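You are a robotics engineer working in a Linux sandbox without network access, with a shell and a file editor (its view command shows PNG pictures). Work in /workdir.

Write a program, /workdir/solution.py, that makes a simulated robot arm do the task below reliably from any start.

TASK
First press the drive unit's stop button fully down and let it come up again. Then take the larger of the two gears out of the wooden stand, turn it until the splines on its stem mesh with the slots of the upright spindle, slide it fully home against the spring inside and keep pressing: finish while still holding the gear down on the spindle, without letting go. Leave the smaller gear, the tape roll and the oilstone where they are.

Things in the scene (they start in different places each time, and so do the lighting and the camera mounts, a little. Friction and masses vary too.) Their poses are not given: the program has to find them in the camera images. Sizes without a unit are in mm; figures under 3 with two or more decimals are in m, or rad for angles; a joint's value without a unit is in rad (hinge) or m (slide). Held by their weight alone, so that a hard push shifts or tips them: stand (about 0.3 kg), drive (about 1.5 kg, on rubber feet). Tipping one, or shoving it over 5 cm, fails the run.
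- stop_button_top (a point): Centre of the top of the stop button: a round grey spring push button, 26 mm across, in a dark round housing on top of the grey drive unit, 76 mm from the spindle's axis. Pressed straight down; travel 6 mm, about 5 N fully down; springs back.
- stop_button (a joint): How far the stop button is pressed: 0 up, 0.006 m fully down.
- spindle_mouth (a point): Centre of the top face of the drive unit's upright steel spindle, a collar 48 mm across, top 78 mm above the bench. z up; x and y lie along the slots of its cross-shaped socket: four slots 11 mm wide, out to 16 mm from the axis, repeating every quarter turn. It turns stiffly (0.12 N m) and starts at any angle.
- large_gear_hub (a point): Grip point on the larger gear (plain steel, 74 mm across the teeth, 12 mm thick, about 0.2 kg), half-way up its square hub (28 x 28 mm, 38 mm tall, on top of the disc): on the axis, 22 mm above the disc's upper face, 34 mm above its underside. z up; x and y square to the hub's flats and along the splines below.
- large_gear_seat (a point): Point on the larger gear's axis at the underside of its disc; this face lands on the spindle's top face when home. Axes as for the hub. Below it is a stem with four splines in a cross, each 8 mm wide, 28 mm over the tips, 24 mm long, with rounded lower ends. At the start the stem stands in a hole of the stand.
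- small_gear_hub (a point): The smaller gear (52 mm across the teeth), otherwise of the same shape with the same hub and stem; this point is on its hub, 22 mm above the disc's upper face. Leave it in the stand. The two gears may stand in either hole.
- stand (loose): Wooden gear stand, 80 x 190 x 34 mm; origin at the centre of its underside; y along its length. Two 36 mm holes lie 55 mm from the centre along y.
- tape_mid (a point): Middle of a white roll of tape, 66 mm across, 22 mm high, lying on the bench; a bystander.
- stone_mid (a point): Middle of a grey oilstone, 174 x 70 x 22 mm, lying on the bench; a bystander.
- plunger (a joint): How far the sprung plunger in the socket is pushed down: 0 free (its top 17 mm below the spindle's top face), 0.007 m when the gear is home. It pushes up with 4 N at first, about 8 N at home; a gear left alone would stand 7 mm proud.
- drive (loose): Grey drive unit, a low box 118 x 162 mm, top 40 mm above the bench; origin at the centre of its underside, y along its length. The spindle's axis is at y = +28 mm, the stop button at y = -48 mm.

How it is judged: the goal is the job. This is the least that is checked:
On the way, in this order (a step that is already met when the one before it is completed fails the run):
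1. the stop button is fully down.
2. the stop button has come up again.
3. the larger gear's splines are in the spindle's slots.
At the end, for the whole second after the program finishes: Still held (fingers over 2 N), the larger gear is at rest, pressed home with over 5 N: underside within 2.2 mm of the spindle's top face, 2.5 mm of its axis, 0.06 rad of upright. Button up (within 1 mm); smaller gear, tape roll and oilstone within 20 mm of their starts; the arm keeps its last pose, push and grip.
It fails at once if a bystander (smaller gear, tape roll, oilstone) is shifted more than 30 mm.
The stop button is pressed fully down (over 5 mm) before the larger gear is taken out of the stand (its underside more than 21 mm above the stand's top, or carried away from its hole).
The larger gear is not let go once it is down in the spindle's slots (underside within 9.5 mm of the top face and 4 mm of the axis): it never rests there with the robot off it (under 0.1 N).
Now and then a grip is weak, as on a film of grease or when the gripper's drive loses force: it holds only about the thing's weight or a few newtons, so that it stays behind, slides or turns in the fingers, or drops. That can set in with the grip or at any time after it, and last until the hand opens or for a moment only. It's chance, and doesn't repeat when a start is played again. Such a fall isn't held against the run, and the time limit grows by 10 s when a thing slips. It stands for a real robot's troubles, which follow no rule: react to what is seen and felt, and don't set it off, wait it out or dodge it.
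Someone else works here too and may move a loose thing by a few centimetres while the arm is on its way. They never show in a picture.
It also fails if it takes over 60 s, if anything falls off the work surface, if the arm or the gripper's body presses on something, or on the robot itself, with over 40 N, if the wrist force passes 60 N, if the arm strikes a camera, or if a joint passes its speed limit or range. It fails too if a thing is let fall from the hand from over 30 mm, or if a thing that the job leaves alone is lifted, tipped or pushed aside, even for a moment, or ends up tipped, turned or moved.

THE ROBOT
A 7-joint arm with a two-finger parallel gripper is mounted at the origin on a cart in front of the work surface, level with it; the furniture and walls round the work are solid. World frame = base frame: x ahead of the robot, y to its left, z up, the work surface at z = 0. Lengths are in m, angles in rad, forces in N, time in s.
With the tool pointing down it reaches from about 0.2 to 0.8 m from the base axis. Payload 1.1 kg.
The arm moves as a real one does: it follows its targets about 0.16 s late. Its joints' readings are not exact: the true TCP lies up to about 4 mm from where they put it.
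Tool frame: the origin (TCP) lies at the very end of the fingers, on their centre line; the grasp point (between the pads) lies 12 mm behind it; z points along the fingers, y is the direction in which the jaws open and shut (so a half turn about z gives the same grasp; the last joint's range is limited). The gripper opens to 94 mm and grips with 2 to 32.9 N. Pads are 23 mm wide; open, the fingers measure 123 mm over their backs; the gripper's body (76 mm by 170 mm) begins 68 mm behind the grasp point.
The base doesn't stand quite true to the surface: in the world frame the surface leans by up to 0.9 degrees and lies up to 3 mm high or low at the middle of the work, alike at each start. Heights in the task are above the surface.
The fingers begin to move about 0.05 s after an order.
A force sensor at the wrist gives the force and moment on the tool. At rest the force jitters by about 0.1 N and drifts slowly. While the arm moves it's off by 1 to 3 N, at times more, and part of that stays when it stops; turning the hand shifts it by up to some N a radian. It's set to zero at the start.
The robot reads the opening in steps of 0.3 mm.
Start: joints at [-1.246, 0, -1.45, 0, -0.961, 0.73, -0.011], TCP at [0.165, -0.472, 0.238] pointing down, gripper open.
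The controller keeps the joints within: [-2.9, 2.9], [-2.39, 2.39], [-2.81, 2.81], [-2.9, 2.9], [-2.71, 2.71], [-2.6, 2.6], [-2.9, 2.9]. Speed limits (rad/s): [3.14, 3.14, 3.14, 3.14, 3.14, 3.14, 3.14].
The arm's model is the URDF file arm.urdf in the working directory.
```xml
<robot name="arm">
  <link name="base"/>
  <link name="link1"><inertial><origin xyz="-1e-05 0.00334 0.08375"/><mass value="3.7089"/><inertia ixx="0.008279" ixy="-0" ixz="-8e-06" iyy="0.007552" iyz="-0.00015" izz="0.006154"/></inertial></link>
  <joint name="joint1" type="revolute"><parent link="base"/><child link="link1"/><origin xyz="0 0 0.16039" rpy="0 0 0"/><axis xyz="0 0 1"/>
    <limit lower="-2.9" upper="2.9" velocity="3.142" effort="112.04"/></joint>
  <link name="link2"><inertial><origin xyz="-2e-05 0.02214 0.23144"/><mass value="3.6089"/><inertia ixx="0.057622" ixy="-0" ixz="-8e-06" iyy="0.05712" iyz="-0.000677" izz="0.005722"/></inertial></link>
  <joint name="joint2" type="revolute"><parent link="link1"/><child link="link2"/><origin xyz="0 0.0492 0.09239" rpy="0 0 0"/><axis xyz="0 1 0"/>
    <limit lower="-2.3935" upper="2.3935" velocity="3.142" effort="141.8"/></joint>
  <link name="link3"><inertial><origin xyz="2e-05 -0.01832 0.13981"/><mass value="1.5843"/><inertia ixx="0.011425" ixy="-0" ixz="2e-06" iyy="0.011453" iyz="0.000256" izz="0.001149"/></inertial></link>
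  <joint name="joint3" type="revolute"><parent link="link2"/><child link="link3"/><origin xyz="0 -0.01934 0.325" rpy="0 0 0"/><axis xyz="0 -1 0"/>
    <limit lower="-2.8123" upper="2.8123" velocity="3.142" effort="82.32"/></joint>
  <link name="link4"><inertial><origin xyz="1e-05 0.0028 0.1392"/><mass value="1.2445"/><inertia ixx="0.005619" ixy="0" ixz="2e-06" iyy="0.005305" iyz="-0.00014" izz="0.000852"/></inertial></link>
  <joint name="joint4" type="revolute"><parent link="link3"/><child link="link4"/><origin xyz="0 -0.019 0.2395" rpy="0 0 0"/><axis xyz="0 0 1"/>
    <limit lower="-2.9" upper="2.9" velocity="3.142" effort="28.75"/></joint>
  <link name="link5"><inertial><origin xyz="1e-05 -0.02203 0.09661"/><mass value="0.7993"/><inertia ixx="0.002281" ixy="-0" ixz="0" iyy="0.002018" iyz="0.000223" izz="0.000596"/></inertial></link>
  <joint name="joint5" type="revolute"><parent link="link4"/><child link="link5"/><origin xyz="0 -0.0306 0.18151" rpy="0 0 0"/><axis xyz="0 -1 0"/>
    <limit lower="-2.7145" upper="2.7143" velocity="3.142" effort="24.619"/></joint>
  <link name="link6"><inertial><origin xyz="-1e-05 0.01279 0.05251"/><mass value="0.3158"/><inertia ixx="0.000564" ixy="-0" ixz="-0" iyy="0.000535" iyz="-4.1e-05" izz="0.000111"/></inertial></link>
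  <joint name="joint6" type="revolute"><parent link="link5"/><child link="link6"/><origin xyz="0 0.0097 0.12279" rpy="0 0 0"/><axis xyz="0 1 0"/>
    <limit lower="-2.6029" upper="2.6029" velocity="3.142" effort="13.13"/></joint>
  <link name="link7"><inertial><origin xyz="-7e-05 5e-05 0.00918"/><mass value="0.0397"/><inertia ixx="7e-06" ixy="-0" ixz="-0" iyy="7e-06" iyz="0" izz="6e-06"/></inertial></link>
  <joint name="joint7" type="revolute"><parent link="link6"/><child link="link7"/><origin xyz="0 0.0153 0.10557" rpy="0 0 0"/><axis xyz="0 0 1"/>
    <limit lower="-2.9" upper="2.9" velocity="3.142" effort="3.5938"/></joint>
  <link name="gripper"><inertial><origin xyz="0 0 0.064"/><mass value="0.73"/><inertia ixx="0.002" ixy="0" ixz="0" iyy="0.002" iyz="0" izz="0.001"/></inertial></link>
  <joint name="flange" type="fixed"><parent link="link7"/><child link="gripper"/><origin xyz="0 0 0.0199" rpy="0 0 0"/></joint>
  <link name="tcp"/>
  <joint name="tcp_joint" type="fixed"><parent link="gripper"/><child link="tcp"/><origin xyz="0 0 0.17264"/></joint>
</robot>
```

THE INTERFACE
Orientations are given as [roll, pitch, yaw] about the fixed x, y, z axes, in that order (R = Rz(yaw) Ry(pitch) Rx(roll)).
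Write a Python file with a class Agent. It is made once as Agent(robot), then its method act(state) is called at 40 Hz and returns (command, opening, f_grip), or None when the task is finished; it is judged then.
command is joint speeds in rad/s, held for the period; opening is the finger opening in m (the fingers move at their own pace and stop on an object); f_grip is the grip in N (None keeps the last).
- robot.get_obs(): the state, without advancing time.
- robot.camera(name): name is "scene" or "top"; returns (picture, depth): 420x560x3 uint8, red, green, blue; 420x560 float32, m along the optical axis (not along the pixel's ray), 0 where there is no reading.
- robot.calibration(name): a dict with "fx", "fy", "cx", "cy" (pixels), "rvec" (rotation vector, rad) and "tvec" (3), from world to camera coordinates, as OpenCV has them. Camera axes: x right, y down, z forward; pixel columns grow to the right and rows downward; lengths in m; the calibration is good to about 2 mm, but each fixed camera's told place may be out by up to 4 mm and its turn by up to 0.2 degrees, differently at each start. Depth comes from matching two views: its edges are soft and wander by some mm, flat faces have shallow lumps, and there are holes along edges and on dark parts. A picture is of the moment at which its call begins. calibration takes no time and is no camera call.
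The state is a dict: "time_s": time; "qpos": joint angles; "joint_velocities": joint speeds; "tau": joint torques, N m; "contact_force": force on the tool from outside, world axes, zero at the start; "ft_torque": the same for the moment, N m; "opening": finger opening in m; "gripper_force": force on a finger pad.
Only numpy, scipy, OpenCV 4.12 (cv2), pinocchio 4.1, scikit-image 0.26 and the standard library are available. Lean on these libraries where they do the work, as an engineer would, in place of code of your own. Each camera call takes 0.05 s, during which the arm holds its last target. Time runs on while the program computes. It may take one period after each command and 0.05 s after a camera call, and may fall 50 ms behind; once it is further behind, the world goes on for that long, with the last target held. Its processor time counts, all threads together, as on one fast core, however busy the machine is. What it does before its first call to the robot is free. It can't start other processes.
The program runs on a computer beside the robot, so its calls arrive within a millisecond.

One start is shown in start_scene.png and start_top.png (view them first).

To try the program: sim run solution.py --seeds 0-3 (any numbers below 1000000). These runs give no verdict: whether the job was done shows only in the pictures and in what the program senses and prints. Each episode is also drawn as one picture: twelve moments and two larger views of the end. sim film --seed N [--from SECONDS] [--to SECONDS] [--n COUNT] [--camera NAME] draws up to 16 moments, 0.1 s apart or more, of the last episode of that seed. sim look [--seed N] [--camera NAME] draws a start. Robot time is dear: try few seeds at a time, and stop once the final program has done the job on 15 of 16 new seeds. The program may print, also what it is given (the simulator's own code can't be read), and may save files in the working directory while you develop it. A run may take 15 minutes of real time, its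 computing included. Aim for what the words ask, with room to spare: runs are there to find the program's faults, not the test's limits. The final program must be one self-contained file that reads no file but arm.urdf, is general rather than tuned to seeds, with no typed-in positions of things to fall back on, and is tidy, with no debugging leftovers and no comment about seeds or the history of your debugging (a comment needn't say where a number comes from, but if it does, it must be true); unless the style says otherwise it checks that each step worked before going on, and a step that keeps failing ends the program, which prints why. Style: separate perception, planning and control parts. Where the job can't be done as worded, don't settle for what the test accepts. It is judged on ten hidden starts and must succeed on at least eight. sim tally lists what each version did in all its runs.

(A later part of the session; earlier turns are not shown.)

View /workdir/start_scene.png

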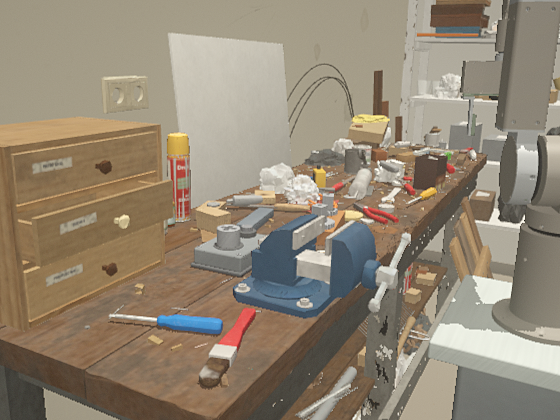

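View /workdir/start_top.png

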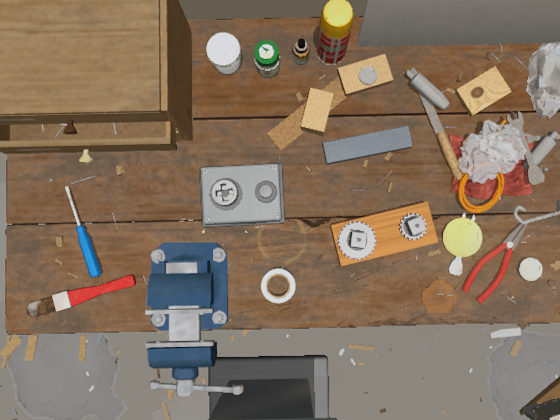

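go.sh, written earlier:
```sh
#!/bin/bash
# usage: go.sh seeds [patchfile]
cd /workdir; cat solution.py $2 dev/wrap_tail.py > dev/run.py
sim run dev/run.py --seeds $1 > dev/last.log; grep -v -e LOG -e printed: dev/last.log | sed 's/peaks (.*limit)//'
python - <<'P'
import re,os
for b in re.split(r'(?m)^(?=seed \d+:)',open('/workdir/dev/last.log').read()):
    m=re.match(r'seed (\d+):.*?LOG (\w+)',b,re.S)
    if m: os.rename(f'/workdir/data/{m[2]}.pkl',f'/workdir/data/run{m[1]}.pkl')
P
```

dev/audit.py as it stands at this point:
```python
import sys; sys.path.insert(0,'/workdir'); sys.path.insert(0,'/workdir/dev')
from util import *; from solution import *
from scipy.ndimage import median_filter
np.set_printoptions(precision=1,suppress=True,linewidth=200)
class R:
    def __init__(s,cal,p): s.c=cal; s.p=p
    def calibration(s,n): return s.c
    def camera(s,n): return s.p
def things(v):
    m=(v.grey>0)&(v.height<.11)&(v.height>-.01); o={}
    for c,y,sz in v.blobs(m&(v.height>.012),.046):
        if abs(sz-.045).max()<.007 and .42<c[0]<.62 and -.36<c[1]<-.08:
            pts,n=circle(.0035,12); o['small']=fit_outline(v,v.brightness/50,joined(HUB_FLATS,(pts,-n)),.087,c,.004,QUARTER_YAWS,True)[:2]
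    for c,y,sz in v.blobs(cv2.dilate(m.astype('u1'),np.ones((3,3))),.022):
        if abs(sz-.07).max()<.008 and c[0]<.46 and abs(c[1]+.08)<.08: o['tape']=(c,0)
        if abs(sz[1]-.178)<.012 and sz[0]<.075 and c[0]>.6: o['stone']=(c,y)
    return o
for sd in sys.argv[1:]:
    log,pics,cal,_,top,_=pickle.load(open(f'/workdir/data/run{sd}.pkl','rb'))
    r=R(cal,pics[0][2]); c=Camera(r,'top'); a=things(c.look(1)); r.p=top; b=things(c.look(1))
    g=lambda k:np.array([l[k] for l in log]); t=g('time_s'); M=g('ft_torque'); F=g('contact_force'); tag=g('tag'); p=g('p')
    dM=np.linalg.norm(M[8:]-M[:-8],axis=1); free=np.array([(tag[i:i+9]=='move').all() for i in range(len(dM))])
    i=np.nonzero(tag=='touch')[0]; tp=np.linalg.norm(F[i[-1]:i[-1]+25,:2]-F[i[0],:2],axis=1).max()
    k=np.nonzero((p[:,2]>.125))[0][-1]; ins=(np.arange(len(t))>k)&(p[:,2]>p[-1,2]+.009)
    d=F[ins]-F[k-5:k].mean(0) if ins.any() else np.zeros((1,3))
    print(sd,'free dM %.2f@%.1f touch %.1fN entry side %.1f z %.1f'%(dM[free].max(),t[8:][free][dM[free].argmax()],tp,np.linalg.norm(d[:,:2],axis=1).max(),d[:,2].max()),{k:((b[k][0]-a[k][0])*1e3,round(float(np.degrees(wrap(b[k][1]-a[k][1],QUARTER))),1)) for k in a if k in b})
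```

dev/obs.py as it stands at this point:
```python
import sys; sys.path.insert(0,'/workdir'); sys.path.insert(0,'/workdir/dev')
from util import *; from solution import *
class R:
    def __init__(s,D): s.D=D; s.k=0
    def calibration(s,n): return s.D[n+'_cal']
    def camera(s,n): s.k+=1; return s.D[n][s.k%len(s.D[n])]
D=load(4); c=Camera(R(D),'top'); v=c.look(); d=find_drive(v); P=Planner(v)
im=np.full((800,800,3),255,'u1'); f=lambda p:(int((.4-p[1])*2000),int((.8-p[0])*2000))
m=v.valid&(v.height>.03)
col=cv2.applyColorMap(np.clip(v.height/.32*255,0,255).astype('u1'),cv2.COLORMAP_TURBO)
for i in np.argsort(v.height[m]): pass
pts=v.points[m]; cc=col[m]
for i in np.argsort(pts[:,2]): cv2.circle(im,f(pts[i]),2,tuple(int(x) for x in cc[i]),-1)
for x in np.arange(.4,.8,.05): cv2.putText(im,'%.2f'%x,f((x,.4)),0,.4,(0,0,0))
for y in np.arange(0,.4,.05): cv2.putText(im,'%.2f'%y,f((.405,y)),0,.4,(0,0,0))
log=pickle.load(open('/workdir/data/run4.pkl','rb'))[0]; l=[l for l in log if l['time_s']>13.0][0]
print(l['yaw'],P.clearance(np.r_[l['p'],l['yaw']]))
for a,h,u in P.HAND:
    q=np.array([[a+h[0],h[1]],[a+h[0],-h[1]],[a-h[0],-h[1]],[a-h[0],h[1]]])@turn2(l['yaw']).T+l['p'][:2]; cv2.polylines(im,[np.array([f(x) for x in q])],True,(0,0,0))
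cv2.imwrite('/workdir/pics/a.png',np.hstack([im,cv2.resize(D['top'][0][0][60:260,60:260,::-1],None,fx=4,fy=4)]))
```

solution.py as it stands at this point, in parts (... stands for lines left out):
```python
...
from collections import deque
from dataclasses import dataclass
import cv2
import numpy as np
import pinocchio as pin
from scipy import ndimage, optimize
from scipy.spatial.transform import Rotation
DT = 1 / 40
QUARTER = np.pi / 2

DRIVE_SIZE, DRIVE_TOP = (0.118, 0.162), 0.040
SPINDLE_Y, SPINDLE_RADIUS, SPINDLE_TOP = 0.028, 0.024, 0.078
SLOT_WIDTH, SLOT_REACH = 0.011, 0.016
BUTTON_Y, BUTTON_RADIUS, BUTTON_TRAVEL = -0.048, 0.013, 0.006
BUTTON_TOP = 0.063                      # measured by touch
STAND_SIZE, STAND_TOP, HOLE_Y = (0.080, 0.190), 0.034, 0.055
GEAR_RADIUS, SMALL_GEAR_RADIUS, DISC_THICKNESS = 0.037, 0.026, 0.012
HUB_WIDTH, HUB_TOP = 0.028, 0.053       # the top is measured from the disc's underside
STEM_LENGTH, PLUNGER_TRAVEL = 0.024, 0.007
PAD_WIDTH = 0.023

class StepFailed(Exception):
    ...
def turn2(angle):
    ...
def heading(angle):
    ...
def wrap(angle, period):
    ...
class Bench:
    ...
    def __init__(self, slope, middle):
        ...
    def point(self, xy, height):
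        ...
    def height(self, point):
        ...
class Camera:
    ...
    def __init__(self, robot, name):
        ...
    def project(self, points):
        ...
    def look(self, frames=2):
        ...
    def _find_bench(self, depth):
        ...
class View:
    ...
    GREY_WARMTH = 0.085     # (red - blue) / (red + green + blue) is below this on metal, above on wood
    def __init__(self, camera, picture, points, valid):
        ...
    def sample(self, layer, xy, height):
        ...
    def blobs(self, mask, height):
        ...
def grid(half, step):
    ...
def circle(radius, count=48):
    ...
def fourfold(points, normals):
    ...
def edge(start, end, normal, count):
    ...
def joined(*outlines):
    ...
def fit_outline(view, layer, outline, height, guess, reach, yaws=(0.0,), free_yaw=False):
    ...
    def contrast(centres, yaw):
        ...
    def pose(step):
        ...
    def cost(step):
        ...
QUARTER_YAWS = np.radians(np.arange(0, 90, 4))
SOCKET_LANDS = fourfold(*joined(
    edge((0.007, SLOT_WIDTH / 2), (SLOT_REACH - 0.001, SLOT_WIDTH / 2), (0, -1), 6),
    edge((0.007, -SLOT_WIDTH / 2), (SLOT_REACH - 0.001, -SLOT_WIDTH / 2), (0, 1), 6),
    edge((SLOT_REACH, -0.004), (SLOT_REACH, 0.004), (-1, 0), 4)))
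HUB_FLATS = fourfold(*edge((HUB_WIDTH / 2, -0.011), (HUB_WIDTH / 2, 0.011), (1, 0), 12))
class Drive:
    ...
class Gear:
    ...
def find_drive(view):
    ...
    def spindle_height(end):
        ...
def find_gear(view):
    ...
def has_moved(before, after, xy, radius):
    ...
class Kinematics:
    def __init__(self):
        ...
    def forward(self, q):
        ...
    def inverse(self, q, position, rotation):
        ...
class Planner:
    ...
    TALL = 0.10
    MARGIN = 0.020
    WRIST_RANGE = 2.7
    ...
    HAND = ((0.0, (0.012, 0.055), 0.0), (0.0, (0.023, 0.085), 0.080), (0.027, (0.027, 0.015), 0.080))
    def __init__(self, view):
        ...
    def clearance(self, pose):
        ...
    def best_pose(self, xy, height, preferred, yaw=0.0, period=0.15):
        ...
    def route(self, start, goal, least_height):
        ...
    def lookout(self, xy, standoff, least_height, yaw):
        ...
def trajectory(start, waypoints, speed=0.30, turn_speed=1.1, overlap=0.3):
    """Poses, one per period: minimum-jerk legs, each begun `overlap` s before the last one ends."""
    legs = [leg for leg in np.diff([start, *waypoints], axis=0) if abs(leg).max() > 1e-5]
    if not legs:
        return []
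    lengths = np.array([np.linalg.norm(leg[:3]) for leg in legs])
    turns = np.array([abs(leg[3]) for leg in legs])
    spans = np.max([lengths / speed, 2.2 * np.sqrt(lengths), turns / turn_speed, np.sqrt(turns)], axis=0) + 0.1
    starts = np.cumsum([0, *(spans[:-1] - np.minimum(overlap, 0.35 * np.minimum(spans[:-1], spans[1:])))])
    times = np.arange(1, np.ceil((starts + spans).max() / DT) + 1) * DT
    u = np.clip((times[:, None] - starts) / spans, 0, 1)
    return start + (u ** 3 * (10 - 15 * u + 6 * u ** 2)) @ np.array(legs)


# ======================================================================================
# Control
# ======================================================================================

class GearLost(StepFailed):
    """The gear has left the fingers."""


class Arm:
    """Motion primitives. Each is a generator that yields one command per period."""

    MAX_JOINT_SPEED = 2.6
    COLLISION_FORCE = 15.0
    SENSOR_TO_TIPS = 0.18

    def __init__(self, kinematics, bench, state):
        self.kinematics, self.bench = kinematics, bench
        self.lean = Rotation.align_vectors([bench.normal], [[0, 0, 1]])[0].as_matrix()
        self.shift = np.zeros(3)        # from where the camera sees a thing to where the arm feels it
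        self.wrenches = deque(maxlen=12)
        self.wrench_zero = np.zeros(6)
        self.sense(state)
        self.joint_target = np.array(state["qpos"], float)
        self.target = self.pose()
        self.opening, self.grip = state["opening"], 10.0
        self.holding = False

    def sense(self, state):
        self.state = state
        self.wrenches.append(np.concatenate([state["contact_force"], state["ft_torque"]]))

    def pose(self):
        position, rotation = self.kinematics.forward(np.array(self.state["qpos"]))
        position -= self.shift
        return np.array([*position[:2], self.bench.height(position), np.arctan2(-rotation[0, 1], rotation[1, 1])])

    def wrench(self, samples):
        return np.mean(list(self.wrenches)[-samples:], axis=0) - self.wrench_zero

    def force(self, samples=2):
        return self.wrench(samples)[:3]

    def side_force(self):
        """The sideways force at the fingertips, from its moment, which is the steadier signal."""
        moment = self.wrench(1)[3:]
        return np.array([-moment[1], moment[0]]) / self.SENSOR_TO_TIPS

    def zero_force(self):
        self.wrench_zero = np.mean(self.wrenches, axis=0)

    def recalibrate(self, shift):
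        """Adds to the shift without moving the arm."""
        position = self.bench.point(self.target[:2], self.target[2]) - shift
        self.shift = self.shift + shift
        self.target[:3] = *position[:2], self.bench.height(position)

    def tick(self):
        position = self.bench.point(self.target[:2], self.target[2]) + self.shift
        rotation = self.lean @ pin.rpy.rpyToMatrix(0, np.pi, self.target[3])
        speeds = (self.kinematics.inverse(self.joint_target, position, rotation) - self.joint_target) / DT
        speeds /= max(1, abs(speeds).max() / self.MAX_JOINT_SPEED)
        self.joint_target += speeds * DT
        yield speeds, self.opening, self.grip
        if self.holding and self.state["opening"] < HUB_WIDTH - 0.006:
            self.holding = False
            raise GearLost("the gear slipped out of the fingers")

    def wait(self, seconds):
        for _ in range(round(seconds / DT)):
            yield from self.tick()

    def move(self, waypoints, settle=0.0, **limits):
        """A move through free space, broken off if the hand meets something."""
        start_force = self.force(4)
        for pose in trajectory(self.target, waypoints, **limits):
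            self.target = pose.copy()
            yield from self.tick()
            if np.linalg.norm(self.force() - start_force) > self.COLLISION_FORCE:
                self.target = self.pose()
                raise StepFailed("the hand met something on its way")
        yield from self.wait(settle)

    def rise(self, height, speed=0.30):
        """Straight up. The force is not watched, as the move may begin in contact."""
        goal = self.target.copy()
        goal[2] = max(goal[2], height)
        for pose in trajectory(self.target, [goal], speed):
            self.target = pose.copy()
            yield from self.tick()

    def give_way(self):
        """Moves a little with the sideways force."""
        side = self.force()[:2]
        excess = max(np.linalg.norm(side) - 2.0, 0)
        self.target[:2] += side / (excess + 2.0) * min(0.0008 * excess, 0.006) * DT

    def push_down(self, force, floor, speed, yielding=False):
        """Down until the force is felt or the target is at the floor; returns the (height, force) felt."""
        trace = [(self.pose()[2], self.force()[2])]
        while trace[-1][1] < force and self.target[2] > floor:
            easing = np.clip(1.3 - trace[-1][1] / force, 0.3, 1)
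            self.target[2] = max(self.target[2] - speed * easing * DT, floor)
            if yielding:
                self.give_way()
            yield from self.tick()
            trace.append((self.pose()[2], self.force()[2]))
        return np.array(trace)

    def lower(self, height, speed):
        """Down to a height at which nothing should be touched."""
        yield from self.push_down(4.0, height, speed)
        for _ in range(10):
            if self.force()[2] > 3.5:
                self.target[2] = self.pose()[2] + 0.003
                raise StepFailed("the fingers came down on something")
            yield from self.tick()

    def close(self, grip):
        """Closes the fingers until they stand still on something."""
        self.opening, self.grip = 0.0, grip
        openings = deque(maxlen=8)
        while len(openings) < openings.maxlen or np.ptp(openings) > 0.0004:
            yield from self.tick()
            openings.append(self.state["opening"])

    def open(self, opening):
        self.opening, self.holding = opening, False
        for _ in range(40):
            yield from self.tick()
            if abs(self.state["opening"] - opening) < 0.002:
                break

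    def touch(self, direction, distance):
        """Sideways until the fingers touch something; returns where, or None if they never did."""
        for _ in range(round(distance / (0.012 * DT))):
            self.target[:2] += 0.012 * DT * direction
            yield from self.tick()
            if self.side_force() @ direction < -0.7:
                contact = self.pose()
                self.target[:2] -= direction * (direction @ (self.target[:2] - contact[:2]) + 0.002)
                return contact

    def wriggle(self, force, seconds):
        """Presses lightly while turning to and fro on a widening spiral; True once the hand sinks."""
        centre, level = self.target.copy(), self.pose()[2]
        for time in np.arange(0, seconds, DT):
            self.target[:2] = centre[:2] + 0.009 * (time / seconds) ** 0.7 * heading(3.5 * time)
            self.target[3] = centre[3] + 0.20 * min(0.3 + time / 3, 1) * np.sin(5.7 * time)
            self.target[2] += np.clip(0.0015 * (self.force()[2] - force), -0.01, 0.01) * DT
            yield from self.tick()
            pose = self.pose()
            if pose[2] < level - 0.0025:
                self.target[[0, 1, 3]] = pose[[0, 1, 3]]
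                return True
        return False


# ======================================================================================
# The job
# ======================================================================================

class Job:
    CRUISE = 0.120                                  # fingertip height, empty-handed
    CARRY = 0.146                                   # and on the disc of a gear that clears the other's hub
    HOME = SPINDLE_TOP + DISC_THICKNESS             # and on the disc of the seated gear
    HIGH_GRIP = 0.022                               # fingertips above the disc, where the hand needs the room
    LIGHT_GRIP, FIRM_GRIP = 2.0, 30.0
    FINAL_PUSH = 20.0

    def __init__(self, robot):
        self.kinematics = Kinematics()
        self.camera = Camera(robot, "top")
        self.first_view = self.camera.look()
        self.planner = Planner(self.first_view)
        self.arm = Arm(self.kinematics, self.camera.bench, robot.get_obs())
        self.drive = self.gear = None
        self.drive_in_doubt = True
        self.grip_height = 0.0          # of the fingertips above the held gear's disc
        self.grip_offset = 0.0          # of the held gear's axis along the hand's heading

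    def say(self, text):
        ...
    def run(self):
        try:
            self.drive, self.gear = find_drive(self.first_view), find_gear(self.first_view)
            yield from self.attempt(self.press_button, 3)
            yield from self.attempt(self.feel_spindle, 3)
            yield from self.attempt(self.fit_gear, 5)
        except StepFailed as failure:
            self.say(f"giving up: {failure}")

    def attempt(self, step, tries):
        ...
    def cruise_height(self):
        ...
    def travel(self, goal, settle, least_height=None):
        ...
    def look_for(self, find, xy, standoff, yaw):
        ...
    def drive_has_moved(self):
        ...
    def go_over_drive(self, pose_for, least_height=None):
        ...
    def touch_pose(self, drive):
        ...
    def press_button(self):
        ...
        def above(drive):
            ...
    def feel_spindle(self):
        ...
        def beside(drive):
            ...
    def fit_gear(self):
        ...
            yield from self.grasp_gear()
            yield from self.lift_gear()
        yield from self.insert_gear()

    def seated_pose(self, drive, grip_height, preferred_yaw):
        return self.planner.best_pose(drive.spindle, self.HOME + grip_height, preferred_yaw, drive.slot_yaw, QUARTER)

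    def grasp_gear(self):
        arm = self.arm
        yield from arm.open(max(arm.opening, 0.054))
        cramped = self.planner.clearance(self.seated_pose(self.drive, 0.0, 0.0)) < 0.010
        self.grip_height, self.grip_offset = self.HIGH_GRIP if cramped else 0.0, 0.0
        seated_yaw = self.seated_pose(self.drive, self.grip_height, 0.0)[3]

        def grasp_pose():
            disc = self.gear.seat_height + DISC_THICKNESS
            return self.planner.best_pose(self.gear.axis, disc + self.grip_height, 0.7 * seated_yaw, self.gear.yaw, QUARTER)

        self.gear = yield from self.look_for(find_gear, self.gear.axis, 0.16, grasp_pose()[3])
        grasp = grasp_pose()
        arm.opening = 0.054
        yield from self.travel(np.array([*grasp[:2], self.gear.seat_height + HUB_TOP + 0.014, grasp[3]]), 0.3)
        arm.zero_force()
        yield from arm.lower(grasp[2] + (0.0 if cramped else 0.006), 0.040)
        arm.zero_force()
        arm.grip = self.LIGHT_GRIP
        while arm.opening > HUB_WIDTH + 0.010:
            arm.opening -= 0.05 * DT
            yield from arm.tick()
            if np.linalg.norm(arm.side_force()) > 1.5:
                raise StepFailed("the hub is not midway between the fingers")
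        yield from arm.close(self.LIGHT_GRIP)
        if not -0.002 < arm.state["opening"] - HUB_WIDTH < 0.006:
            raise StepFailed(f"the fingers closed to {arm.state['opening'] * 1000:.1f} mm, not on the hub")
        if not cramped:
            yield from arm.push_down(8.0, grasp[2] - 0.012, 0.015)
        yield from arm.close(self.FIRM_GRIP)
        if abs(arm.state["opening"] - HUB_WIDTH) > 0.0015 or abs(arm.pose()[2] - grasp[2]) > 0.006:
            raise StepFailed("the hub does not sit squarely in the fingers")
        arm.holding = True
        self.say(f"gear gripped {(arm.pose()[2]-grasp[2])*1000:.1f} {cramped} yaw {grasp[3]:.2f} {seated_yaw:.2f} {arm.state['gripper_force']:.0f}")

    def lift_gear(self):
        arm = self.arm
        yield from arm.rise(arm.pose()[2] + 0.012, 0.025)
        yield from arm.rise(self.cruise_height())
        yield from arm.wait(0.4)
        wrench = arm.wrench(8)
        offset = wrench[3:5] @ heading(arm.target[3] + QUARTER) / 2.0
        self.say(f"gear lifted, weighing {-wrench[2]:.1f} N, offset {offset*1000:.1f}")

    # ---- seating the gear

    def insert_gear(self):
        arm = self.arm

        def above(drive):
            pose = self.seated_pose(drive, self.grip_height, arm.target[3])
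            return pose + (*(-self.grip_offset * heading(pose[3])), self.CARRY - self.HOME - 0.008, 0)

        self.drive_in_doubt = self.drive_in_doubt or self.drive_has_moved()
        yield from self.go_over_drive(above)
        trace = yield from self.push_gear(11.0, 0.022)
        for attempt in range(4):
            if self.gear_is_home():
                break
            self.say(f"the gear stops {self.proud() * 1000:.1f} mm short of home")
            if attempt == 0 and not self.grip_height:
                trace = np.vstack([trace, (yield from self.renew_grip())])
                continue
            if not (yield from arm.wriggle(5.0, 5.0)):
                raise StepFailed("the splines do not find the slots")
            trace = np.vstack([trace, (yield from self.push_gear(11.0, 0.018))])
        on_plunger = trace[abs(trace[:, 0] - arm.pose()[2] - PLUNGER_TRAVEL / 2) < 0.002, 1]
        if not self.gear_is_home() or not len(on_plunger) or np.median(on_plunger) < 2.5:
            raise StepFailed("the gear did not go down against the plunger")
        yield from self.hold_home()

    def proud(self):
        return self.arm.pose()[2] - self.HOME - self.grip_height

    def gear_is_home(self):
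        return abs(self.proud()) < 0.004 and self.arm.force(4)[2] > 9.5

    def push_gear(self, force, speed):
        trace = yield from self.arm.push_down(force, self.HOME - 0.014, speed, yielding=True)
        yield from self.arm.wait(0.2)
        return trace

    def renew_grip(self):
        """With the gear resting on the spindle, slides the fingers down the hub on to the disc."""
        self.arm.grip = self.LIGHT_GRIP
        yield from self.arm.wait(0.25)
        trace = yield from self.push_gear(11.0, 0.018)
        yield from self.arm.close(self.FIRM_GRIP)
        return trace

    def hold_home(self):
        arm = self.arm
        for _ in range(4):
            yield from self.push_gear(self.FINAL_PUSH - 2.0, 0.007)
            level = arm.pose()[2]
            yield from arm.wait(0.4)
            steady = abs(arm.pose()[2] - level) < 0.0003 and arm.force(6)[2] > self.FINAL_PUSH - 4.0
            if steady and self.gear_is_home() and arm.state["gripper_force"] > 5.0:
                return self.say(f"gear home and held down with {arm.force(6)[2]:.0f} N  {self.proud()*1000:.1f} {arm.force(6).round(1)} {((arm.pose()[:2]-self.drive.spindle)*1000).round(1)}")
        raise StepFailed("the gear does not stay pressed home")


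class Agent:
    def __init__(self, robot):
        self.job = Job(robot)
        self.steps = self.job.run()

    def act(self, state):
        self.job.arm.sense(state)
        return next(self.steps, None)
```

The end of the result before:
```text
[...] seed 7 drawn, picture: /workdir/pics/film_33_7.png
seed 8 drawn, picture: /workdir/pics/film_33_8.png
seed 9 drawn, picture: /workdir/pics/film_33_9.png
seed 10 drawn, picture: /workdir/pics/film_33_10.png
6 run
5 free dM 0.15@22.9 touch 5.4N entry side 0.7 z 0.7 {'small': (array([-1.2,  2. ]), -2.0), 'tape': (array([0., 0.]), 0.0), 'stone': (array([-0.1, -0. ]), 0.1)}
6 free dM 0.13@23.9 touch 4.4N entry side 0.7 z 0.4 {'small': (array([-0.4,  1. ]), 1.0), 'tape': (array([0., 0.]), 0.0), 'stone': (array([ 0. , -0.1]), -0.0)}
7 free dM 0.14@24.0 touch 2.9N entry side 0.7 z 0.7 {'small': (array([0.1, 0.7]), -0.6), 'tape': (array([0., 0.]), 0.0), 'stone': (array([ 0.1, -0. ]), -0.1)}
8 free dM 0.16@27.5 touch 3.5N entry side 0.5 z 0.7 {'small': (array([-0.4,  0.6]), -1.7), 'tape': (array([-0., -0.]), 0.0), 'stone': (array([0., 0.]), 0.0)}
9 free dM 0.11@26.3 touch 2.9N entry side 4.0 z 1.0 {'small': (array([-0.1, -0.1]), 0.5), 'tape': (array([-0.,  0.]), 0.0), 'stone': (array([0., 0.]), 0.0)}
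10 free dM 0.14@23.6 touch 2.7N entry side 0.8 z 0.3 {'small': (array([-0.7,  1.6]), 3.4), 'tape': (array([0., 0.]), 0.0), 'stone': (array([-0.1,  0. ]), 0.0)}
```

```bash
cd /workdir; cat > dev/small.py <<'E'
import sys; sys.argv,seeds=sys.argv[:1],sys.argv[1:]
exec(open('/workdir/dev/audit.py').read())
T=[]
for sd in seeds:
    log,pics,cal,_,top,_=pickle.load(open(f'/workdir/data/run{sd}.pkl','rb'))
    r=R(cal,pics[0][2]); c=Camera(r,'top'); a=things(c.look(1))['small']; o=[]
    for t,n,p in pics[::1]+[(99,'',top)]:
        r.p=p; b=things(c.look(1)).get('small')
        if b: o.append('%.0f:%s,%.1f'%(t,(b[0]-a[0])*1e3,np.degrees(wrap(b[1]-a[1],QUARTER))))
    print(sd,*o)
    u=c.project(np.r_[a[0],.05]).astype(int); f=lambda im:cv2.resize(im[u[1]-35:u[1]+35,u[0]-90:u[0]+90,::-1],None,fx=3,fy=3,interpolation=cv2.INTER_CUBIC)
    T.append(np.hstack([f(pics[0][2][0]),f(top[0]),cv2.absdiff(f(pics[0][2][0]),f(top[0]))*2]))
cv2.imwrite('/workdir/pics/a.png',np.vstack(T))
E
python dev/small.py 3 5 10 13 4
```

View /workdir/pics/a.png

```text
3 0:[0. 0.],0.0 0:[-0.  0.],0.0 3:[ 0. -0.],0.0 3:[0. 0.],0.1 5:[ 0. -0.],0.0 9:[-0.  0.],0.1 16:[-0.  0.],0.1 16:[-0.  0.],0.1 24:[-0.   0.8],5.1 99:[-0.   0.8],5.1
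5 0:[0. 0.],0.0 0:[-0.  0.],-0.0 3:[0. 0.],-0.0 3:[0. 0.],-0.0 5:[0. 0.],-0.0 9:[-0. -0.],0.0 16:[0. 0.],-0.2 16:[0. 0.],-0.0 22:[-1.3  1.8],-1.3 24:[-1.2  2. ],-1.9 99:[-1.2  2. ],-2.0
10 0:[0. 0.],0.0 0:[-0. -0.],0.0 3:[-0. -0.],-0.0 3:[-0.  0.],0.1 5:[-0. -0.],0.0 9:[0.1 0.1],-0.2 16:[-0. -0.],0.1 16:[-0. -0.],-0.0 24:[-0.7  1.6],3.4 99:[-0.7  1.6],3.4
13 0:[0. 0.],0.0 0:[-0. -0.],-0.0 3:[-0. -0.],-0.0 3:[ 0. -0.],-0.1 5:[-0. -0.],-0.0 9:[-0. -0.],-0.0 16:[-0.  0.],-0.1 16:[-0. -0.],-0.0 24:[-0.3  0.9],3.2 99:[-0.3  0.9],3.0
4 0:[0. 0.],0.0 0:[ 0. -0.],0.0 3:[ 0. -0.],0.0 3:[-0. -0.],-0.0 5:[ 0. -0.],0.0 9:[-0. -0.],-0.0 16:[-0.  0.],0.1 16:[-0.  0.],0.0 23:[-1.   1.8],-0.5 25:[-1.   1.8],-0.5 99:[-1.   1.8],-0.5
```

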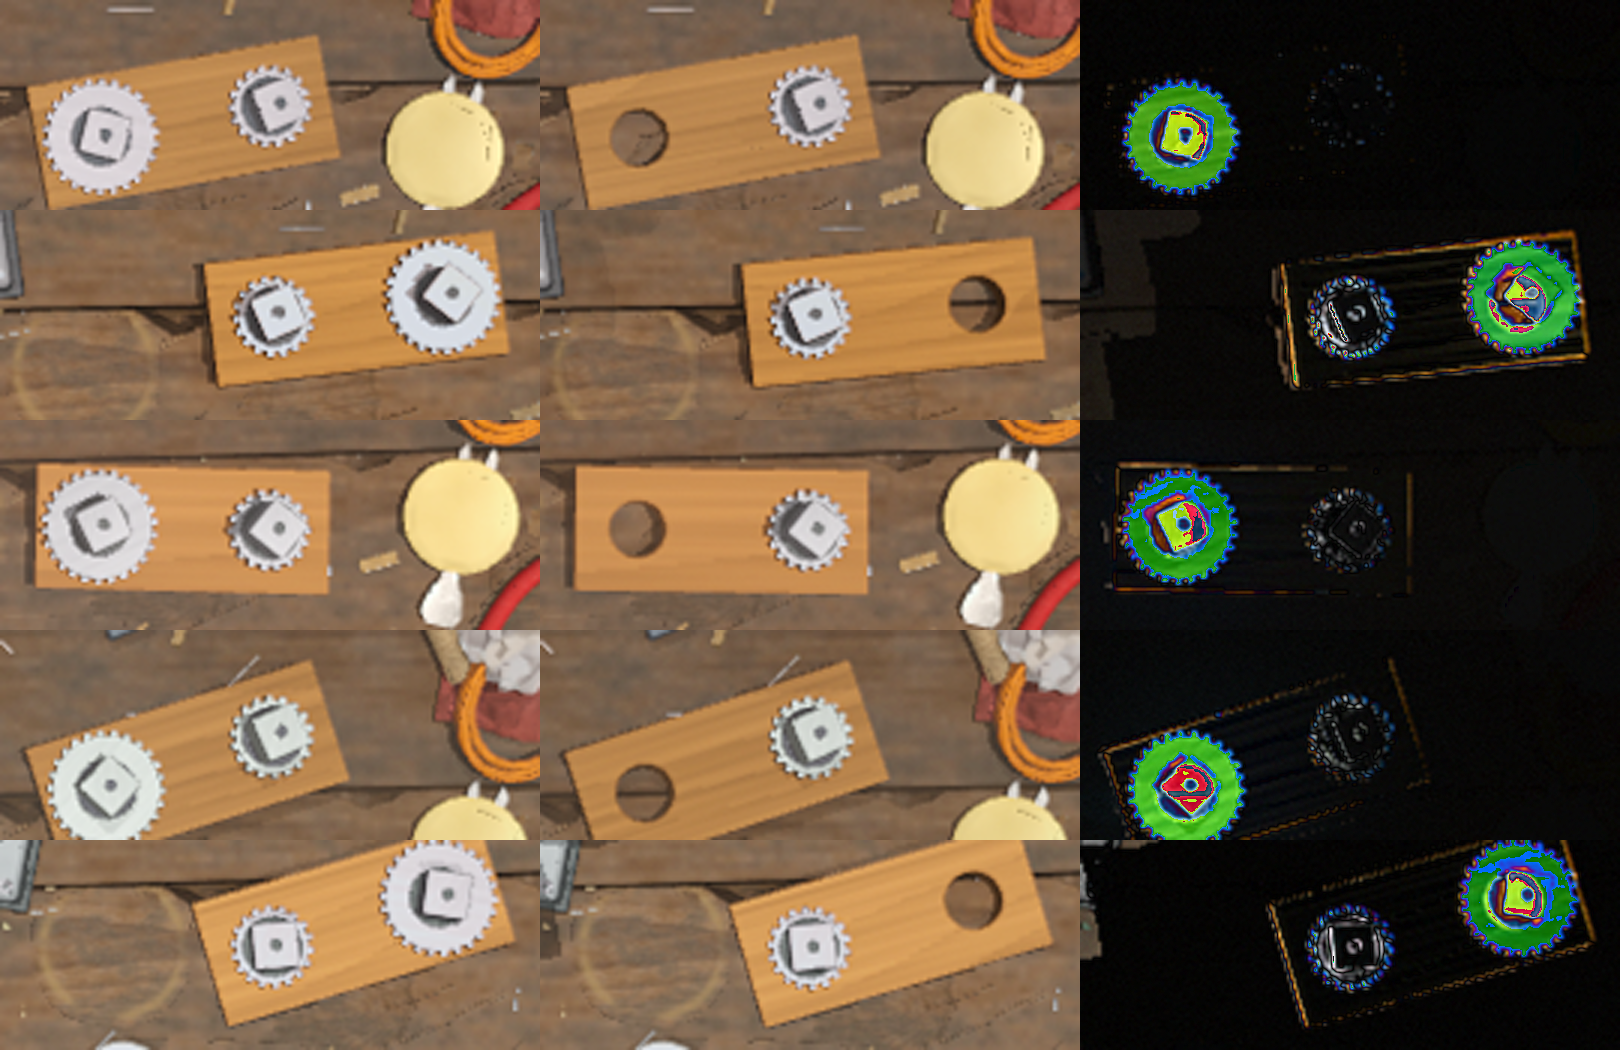

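```bash
cd /workdir; cat > dev/ed.py <<'E'
s=open('/workdir/solution.py').read()
def rep(a,b):
    global s
    assert s.count(a)==1,(s.count(a),a); s=s.replace(a,b)
def between(a,b,new):
    global s
    i=s.index(a); j=s.index(b,i); s=s[:i]+new+s[j:]
def save(): open('/workdir/solution.py','w').write(s)
E
python - <<'E'
exec(open('dev/ed.py').read())
rep("BUTTON_TOP = 0.063","BUTTON_TOP = 0.062")
rep("    HIGH_GRIP = 0.022                               # fingertips above the disc, where the hand needs the room\n","    LOW_GRIP, HIGH_GRIP = 0.002, 0.022              # fingertips above the disc; high where the hand needs room\n")
rep("        self.grip_offset = 0.0          # of the held gear's axis along the hand's heading\n","")
rep("            yield from self.attempt(self.fit_gear, 5)\n","            yield from self.attempt(self.fit_gear, 5)\n            yield from self.attempt(self.hold_home, 3)\n")
between("    def grasp_gear","class Agent:",'''    def grasp_gear(self):
        arm = self.arm
        yield from arm.open(max(arm.opening, self.HUB_OPENING))
        cramped = self.planner.clearance(self.seated_pose(self.drive, 0.0, 0.0)) < 0.010
        self.grip_height = self.HIGH_GRIP if cramped else self.LOW_GRIP
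        seated_yaw = self.seated_pose(self.drive, self.grip_height, 0.0)[3]

        def grasp_pose():
            height = self.gear.seat_height + DISC_THICKNESS + self.grip_height
            return self.planner.best_pose(self.gear.axis, height, 0.7 * seated_yaw, self.gear.yaw, QUARTER)

        self.gear = yield from self.look_for(find_gear, self.gear.axis, 0.16, grasp_pose()[3])
        grasp = grasp_pose()
        arm.opening = self.HUB_OPENING
        yield from self.travel(np.array([*grasp[:2], self.gear.seat_height + HUB_TOP + 0.014, grasp[3]]), 0.3)
        arm.zero_force()
        yield from arm.lower(grasp[2] - 0.0008, 0.040)
        arm.zero_force()
        arm.grip = self.LIGHT_GRIP
        while arm.opening > HUB_WIDTH + 0.010:
            arm.opening -= 0.05 * DT
            yield from arm.tick()
            if np.linalg.norm(arm.side_force()) > 1.5:
                raise StepFailed("the hub is not midway between the fingers")
        yield from arm.close(self.LIGHT_GRIP)
        if not -0.002 < arm.state["opening"] - HUB_WIDTH < 0.006:
            raise StepFailed(f"the fingers closed to {arm.state['opening'] * 1000:.1f} mm, not on the hub")
        yield from arm.close(self.FIRM_GRIP)
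        if abs(arm.state["opening"] - HUB_WIDTH) > 0.0015:
            raise StepFailed("the hub does not sit squarely in the fingers")
        if self.grip_is_weak():
            raise StepFailed("the grip is weak")
        arm.holding = True
        self.say(f"gear gripped {(arm.pose()[2]-grasp[2])*1000:.1f} {cramped} yaw {grasp[3]:.2f} {seated_yaw:.2f} {arm.state['gripper_force']:.0f}")

    def grip_is_weak(self):
        return self.arm.state["gripper_force"] < 0.6 * self.FIRM_GRIP

    def lift_gear(self):
        arm, start = self.arm, self.arm.target.copy()
        yield from arm.rise(start[2] + 0.012, 0.025)
        if not self.grip_is_weak():
            yield from arm.rise(self.cruise_height())
            yield from arm.wait(0.2)
        if self.grip_is_weak():
            yield from arm.push_down(6.0, start[2], 0.060)
            yield from arm.wait(0.2)
            yield from arm.open(self.HUB_OPENING)
            raise StepFailed("the grip went weak, so the gear was set down again")
        self.say(f"gear lifted, weighing {-arm.force(8)[2]:.1f} N")

    # ---- seating the gear

    def insert_gear(self):
        arm = self.arm

        def above(drive):
            return self.seated_pose(drive, self.grip_height, arm.target[3]) + (0, 0, STEM_LENGTH + 0.014, 0)

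        self.drive_in_doubt = self.drive_in_doubt or self.drive_has_moved()
        yield from self.go_over_drive(above)
        traces = [(yield from self.push_gear(11.0, 0.022))]
        for _ in range(3):
            if self.grip_height < self.HIGH_GRIP or not self.gear_is_home():
                traces.append((yield from self.settle_grip()))
            if self.gear_is_home():
                break
            self.say(f"the gear stops {self.proud() * 1000:.1f} mm short of home")
            if not (yield from arm.wriggle(5.0, 5.0)):
                raise StepFailed("the splines do not find the slots")
            traces.append((yield from self.push_gear(11.0, 0.018)))
        trace = np.vstack(traces)
        on_plunger = trace[abs(trace[:, 0] - arm.pose()[2] - PLUNGER_TRAVEL * 0.6) < 0.002, 1]
        if not self.gear_is_home() or not len(on_plunger) or np.median(on_plunger) < 2.5:
            raise StepFailed("the gear did not go down against the plunger")

    def proud(self):
        return self.arm.pose()[2] - self.HOME - self.grip_height

    def gear_is_home(self):
        return abs(self.proud()) < 0.003 and self.arm.force(4)[2] > 9.5

    def push_gear(self, force, speed):
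        trace = yield from self.arm.push_down(force, self.HOME - 0.014, speed, yielding=True)
        yield from self.arm.wait(0.2)
        return trace

    def settle_grip(self):
        """Eases the grip and pushes until the fingertips bear on the disc, which undoes any slip."""
        self.arm.grip, self.grip_height = self.LIGHT_GRIP, 0.0
        yield from self.arm.wait(0.25)
        trace = yield from self.push_gear(11.0, 0.015)
        yield from self.arm.close(self.FIRM_GRIP)
        return trace

    def hold_home(self):
        arm = self.arm
        if self.grip_is_weak():
            self.say("the grip is weak: gripping anew with the fingertips still pressing on the disc")
            yield from self.settle_grip()
            yield from arm.open(HUB_WIDTH + 0.012)
            yield from arm.close(self.FIRM_GRIP)
        yield from self.push_gear(self.FINAL_PUSH - 2.0, 0.007)
        level = arm.pose()[2]
        yield from arm.wait(0.4)
        if abs(arm.pose()[2] - level) > 0.0003 or arm.force(6)[2] < self.FINAL_PUSH - 4.0 or self.proud() > 0.003:
            raise StepFailed("the gear does not stay pressed home")
        if self.grip_is_weak() or abs(arm.state["opening"] - HUB_WIDTH) > 0.0015:
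            raise StepFailed("the gear is not held firmly")
        self.say(f"gear home and held down with {arm.force(6)[2]:.0f} N  {self.proud()*1000:.1f} {arm.force(6).round(1)} {((arm.pose()[:2]-self.drive.spindle)*1000).round(1)}")


''')
rep("    FINAL_PUSH = 20.0\n","    HUB_OPENING = 0.054\n    FINAL_PUSH = 20.0\n")
save()
E
dev/go.sh 16-23; python dev/audit.py 16 17 18 19 20 21 22 23
```

```text
seed 16: ran (35.08 s, 0.1 s of it while the program computed)
  : {'wrist_N': 18.09, 'joint_speed': 0.47}; upsets: ['drive was moved 20 mm at 2.5 s']
    [ 7.6 s] button pressed 6.1 mm and up again
    [13.7 s] spindle felt [3.9 6.2 2.3] mm from where it was seen
    [20.0 s] fit_gear failed: the grip is weak
    [26.2 s] gear gripped -0.0 False yaw 0.64 0.10 30
    [27.8 s] gear lifted, weighing 2.1 N
    [33.7 s] gear home and held down with 19 N  0.7 [-4.2 -0.4 19.2] [ 2.2 -0.1]
seed 17: ran (29.12 s, 0.1 s of it while the program computed)
  : {'wrist_N': 22.03, 'joint_speed': 0.45}
    [ 7.5 s] button pressed 6.3 mm and up again
    [13.9 s] spindle felt [5.7 1.5 1.9] mm from where it was seen
    [20.1 s] gear gripped -0.1 False yaw -0.89 -0.49 30
    [21.7 s] gear lifted, weighing 1.8 N
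    [27.7 s] gear home and held down with 23 N  0.3 [-6.9 -0.1 23. ] [0.7 0.4]
seed 18: ran (34.99 s, 0.09 s of it while the program computed)
  : {'wrist_N': 19.1, 'joint_speed': 0.79}; upsets: ['drive was moved 35 mm at 3.5 s']
    [ 6.8 s] press_button failed: that did not feel like the button (stroke 0.8 mm)
    [15.1 s] button pressed 6.7 mm and up again
    [20.9 s] spindle felt [0.8 0.1 2.1] mm from where it was seen
    [26.9 s] gear gripped -0.0 True yaw -0.54 0.03 30
    [28.5 s] gear lifted, weighing 1.9 N
    [33.6 s] gear home and held down with 19 N  0.3 [-8.6 -1.1 19.3] [-1.9  0.2]
seed 19: ran (35.61 s, 0.11 s of it while the program computed)
  : {'wrist_N': 21.15, 'joint_speed': 0.49}
    [ 7.7 s] button pressed 6.4 mm and up again
    [13.7 s] spindle felt [ 1.2 -1.4  1.9] mm from where it was seen
    [20.1 s] fit_gear failed: the grip is weak
    [26.3 s] gear gripped 0.0 False yaw -0.71 -0.50 30
    [27.9 s] gear lifted, weighing 1.4 N
    [34.2 s] gear home and held down with 22 N  0.3 [-6.4 -1.9 22.3] [0.2 0.5]
seed 20: ran (29.07 s, 0.12 s of it while the program computed)
  : {'wrist_N': 19.49, 'joint_speed': 0.48}; upsets: ['drive was moved 26 mm at 2.4 s']
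    [ 7.5 s] button pressed 6.1 mm and up again
    [13.6 s] spindle felt [4.1 7.8 2.2] mm from where it was seen
    [19.9 s] gear gripped -0.0 False yaw 0.38 -0.12 29
    [21.4 s] gear lifted, weighing 1.8 N
    [27.7 s] gear home and held down with 21 N  0.7 [-5.9 -0.2 20.8] [2.4 0.6]
seed 21: ran (28.67 s, 0.07 s of it while the program computed)
  : {'wrist_N': 19.24, 'joint_speed': 0.46}
    [ 7.5 s] button pressed 6.2 mm and up again
    [13.4 s] spindle felt [-0.1 -1.6  1.6] mm from where it was seen
    [19.7 s] gear gripped -0.0 False yaw -0.07 0.18 30
    [21.2 s] gear lifted, weighing 1.6 N
    [27.3 s] gear home and held down with 19 N  0.2 [-3.2  1.6 19.3] [2.7 0.7]
seed 22: ran (28.48 s, 0.08 s of it while the program computed)
  : {'wrist_N': 20.62, 'joint_speed': 0.46}
    [ 7.5 s] button pressed 6.4 mm and up again
    [13.5 s] spindle felt [2.9 4.4 1.9] mm from where it was seen
    [19.6 s] gear gripped -0.0 False yaw -0.45 0.02 30
    [21.2 s] gear lifted, weighing 2.3 N
    [27.1 s] gear home and held down with 22 N  0.3 [-6.7  0.6 22.2] [0.8 0.5]
seed 23: ran (30.02 s, 0.1 s of it while the program computed)
  : {'wrist_N': 18.27, 'joint_speed': 0.78}; upsets: ['drive was moved 27 mm at 2.4 s']
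    [ 8.7 s] button pressed 6.5 mm and up again
    [14.8 s] spindle felt [0.3 5.8 1.8] mm from where it was seen
    [21.9 s] gear gripped 0.0 True yaw 0.57 0.05 30
    [23.5 s] gear lifted, weighing 2.3 N
    [28.6 s] gear home and held down with 18 N  0.9 [-5.6 -4.5 18.3] [0.6 0.2]
seed 16 drawn, picture: /workdir/pics/film_41_16.png
seed 17 drawn, picture: /workdir/pics/film_41_17.png
seed 18 drawn, picture: /workdir/pics/film_41_18.png
seed 19 drawn, picture: /workdir/pics/film_41_19.png
seed 20 drawn, picture: /workdir/pics/film_41_20.png
seed 21 drawn, picture: /workdir/pics/film_41_21.png
seed 22 drawn, picture: /workdir/pics/film_41_22.png
seed 23 drawn, picture: /workdir/pics/film_41_23.png
8 run
16 free dM 0.17@29.1 touch 3.0N entry side 1.2 z 3.9 {'small': (array([-0.2,  0.7]), 3.4), 'tape': (array([0., 0.]), 0.0), 'stone': (array([0., 0.]), 0.0)}
17 free dM 0.12@23.1 touch 3.6N entry side 4.9 z 4.2 {'small': (array([-0.,  0.]), 0.0), 'tape': (array([0., 0.]), 0.0), 'stone': (array([0., 0.]), 0.0)}
18 free dM 0.13@30.0 touch 4.3N entry side 0.7 z 0.6 {'small': (array([-0.1, -0.1]), 1.6), 'tape': (array([0., 0.]), 0.0)}
19 free dM 0.12@29.5 touch 4.3N entry side 4.8 z 4.9 {'small': (array([0.1, 0.7]), 0.2), 'tape': (array([0., 0.]), 0.0), 'stone': (array([0., 0.]), 0.0)}
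20 free dM 0.12@21.8 touch 4.1N entry side 3.8 z 5.8 {'small': (array([-0.1,  0.2]), -0.9), 'tape': (array([0., 0.]), 0.0)}
21 free dM 0.12@21.6 touch 2.9N entry side 0.8 z 0.9 {'small': (array([ 0., -0.]), 0.0), 'tape': (array([0., 0.]), 0.0), 'stone': (array([ 0., -0.]), 0.0)}
22 free dM 0.13@21.5 touch 3.4N entry side 4.2 z 2.4 {'small': (array([-0.1,  0. ]), 0.1), 'tape': (array([0., 0.]), 0.0), 'stone': (array([ 0. , -0.1]), -0.0)}
23 free dM 0.17@24.8 touch 3.6N entry side 1.2 z 0.7 {'small': (array([-1.3,  2.8]), -3.4), 'tape': (array([0., 0.]), 0.0), 'stone': (array([0., 0.]), 0.0)}
```

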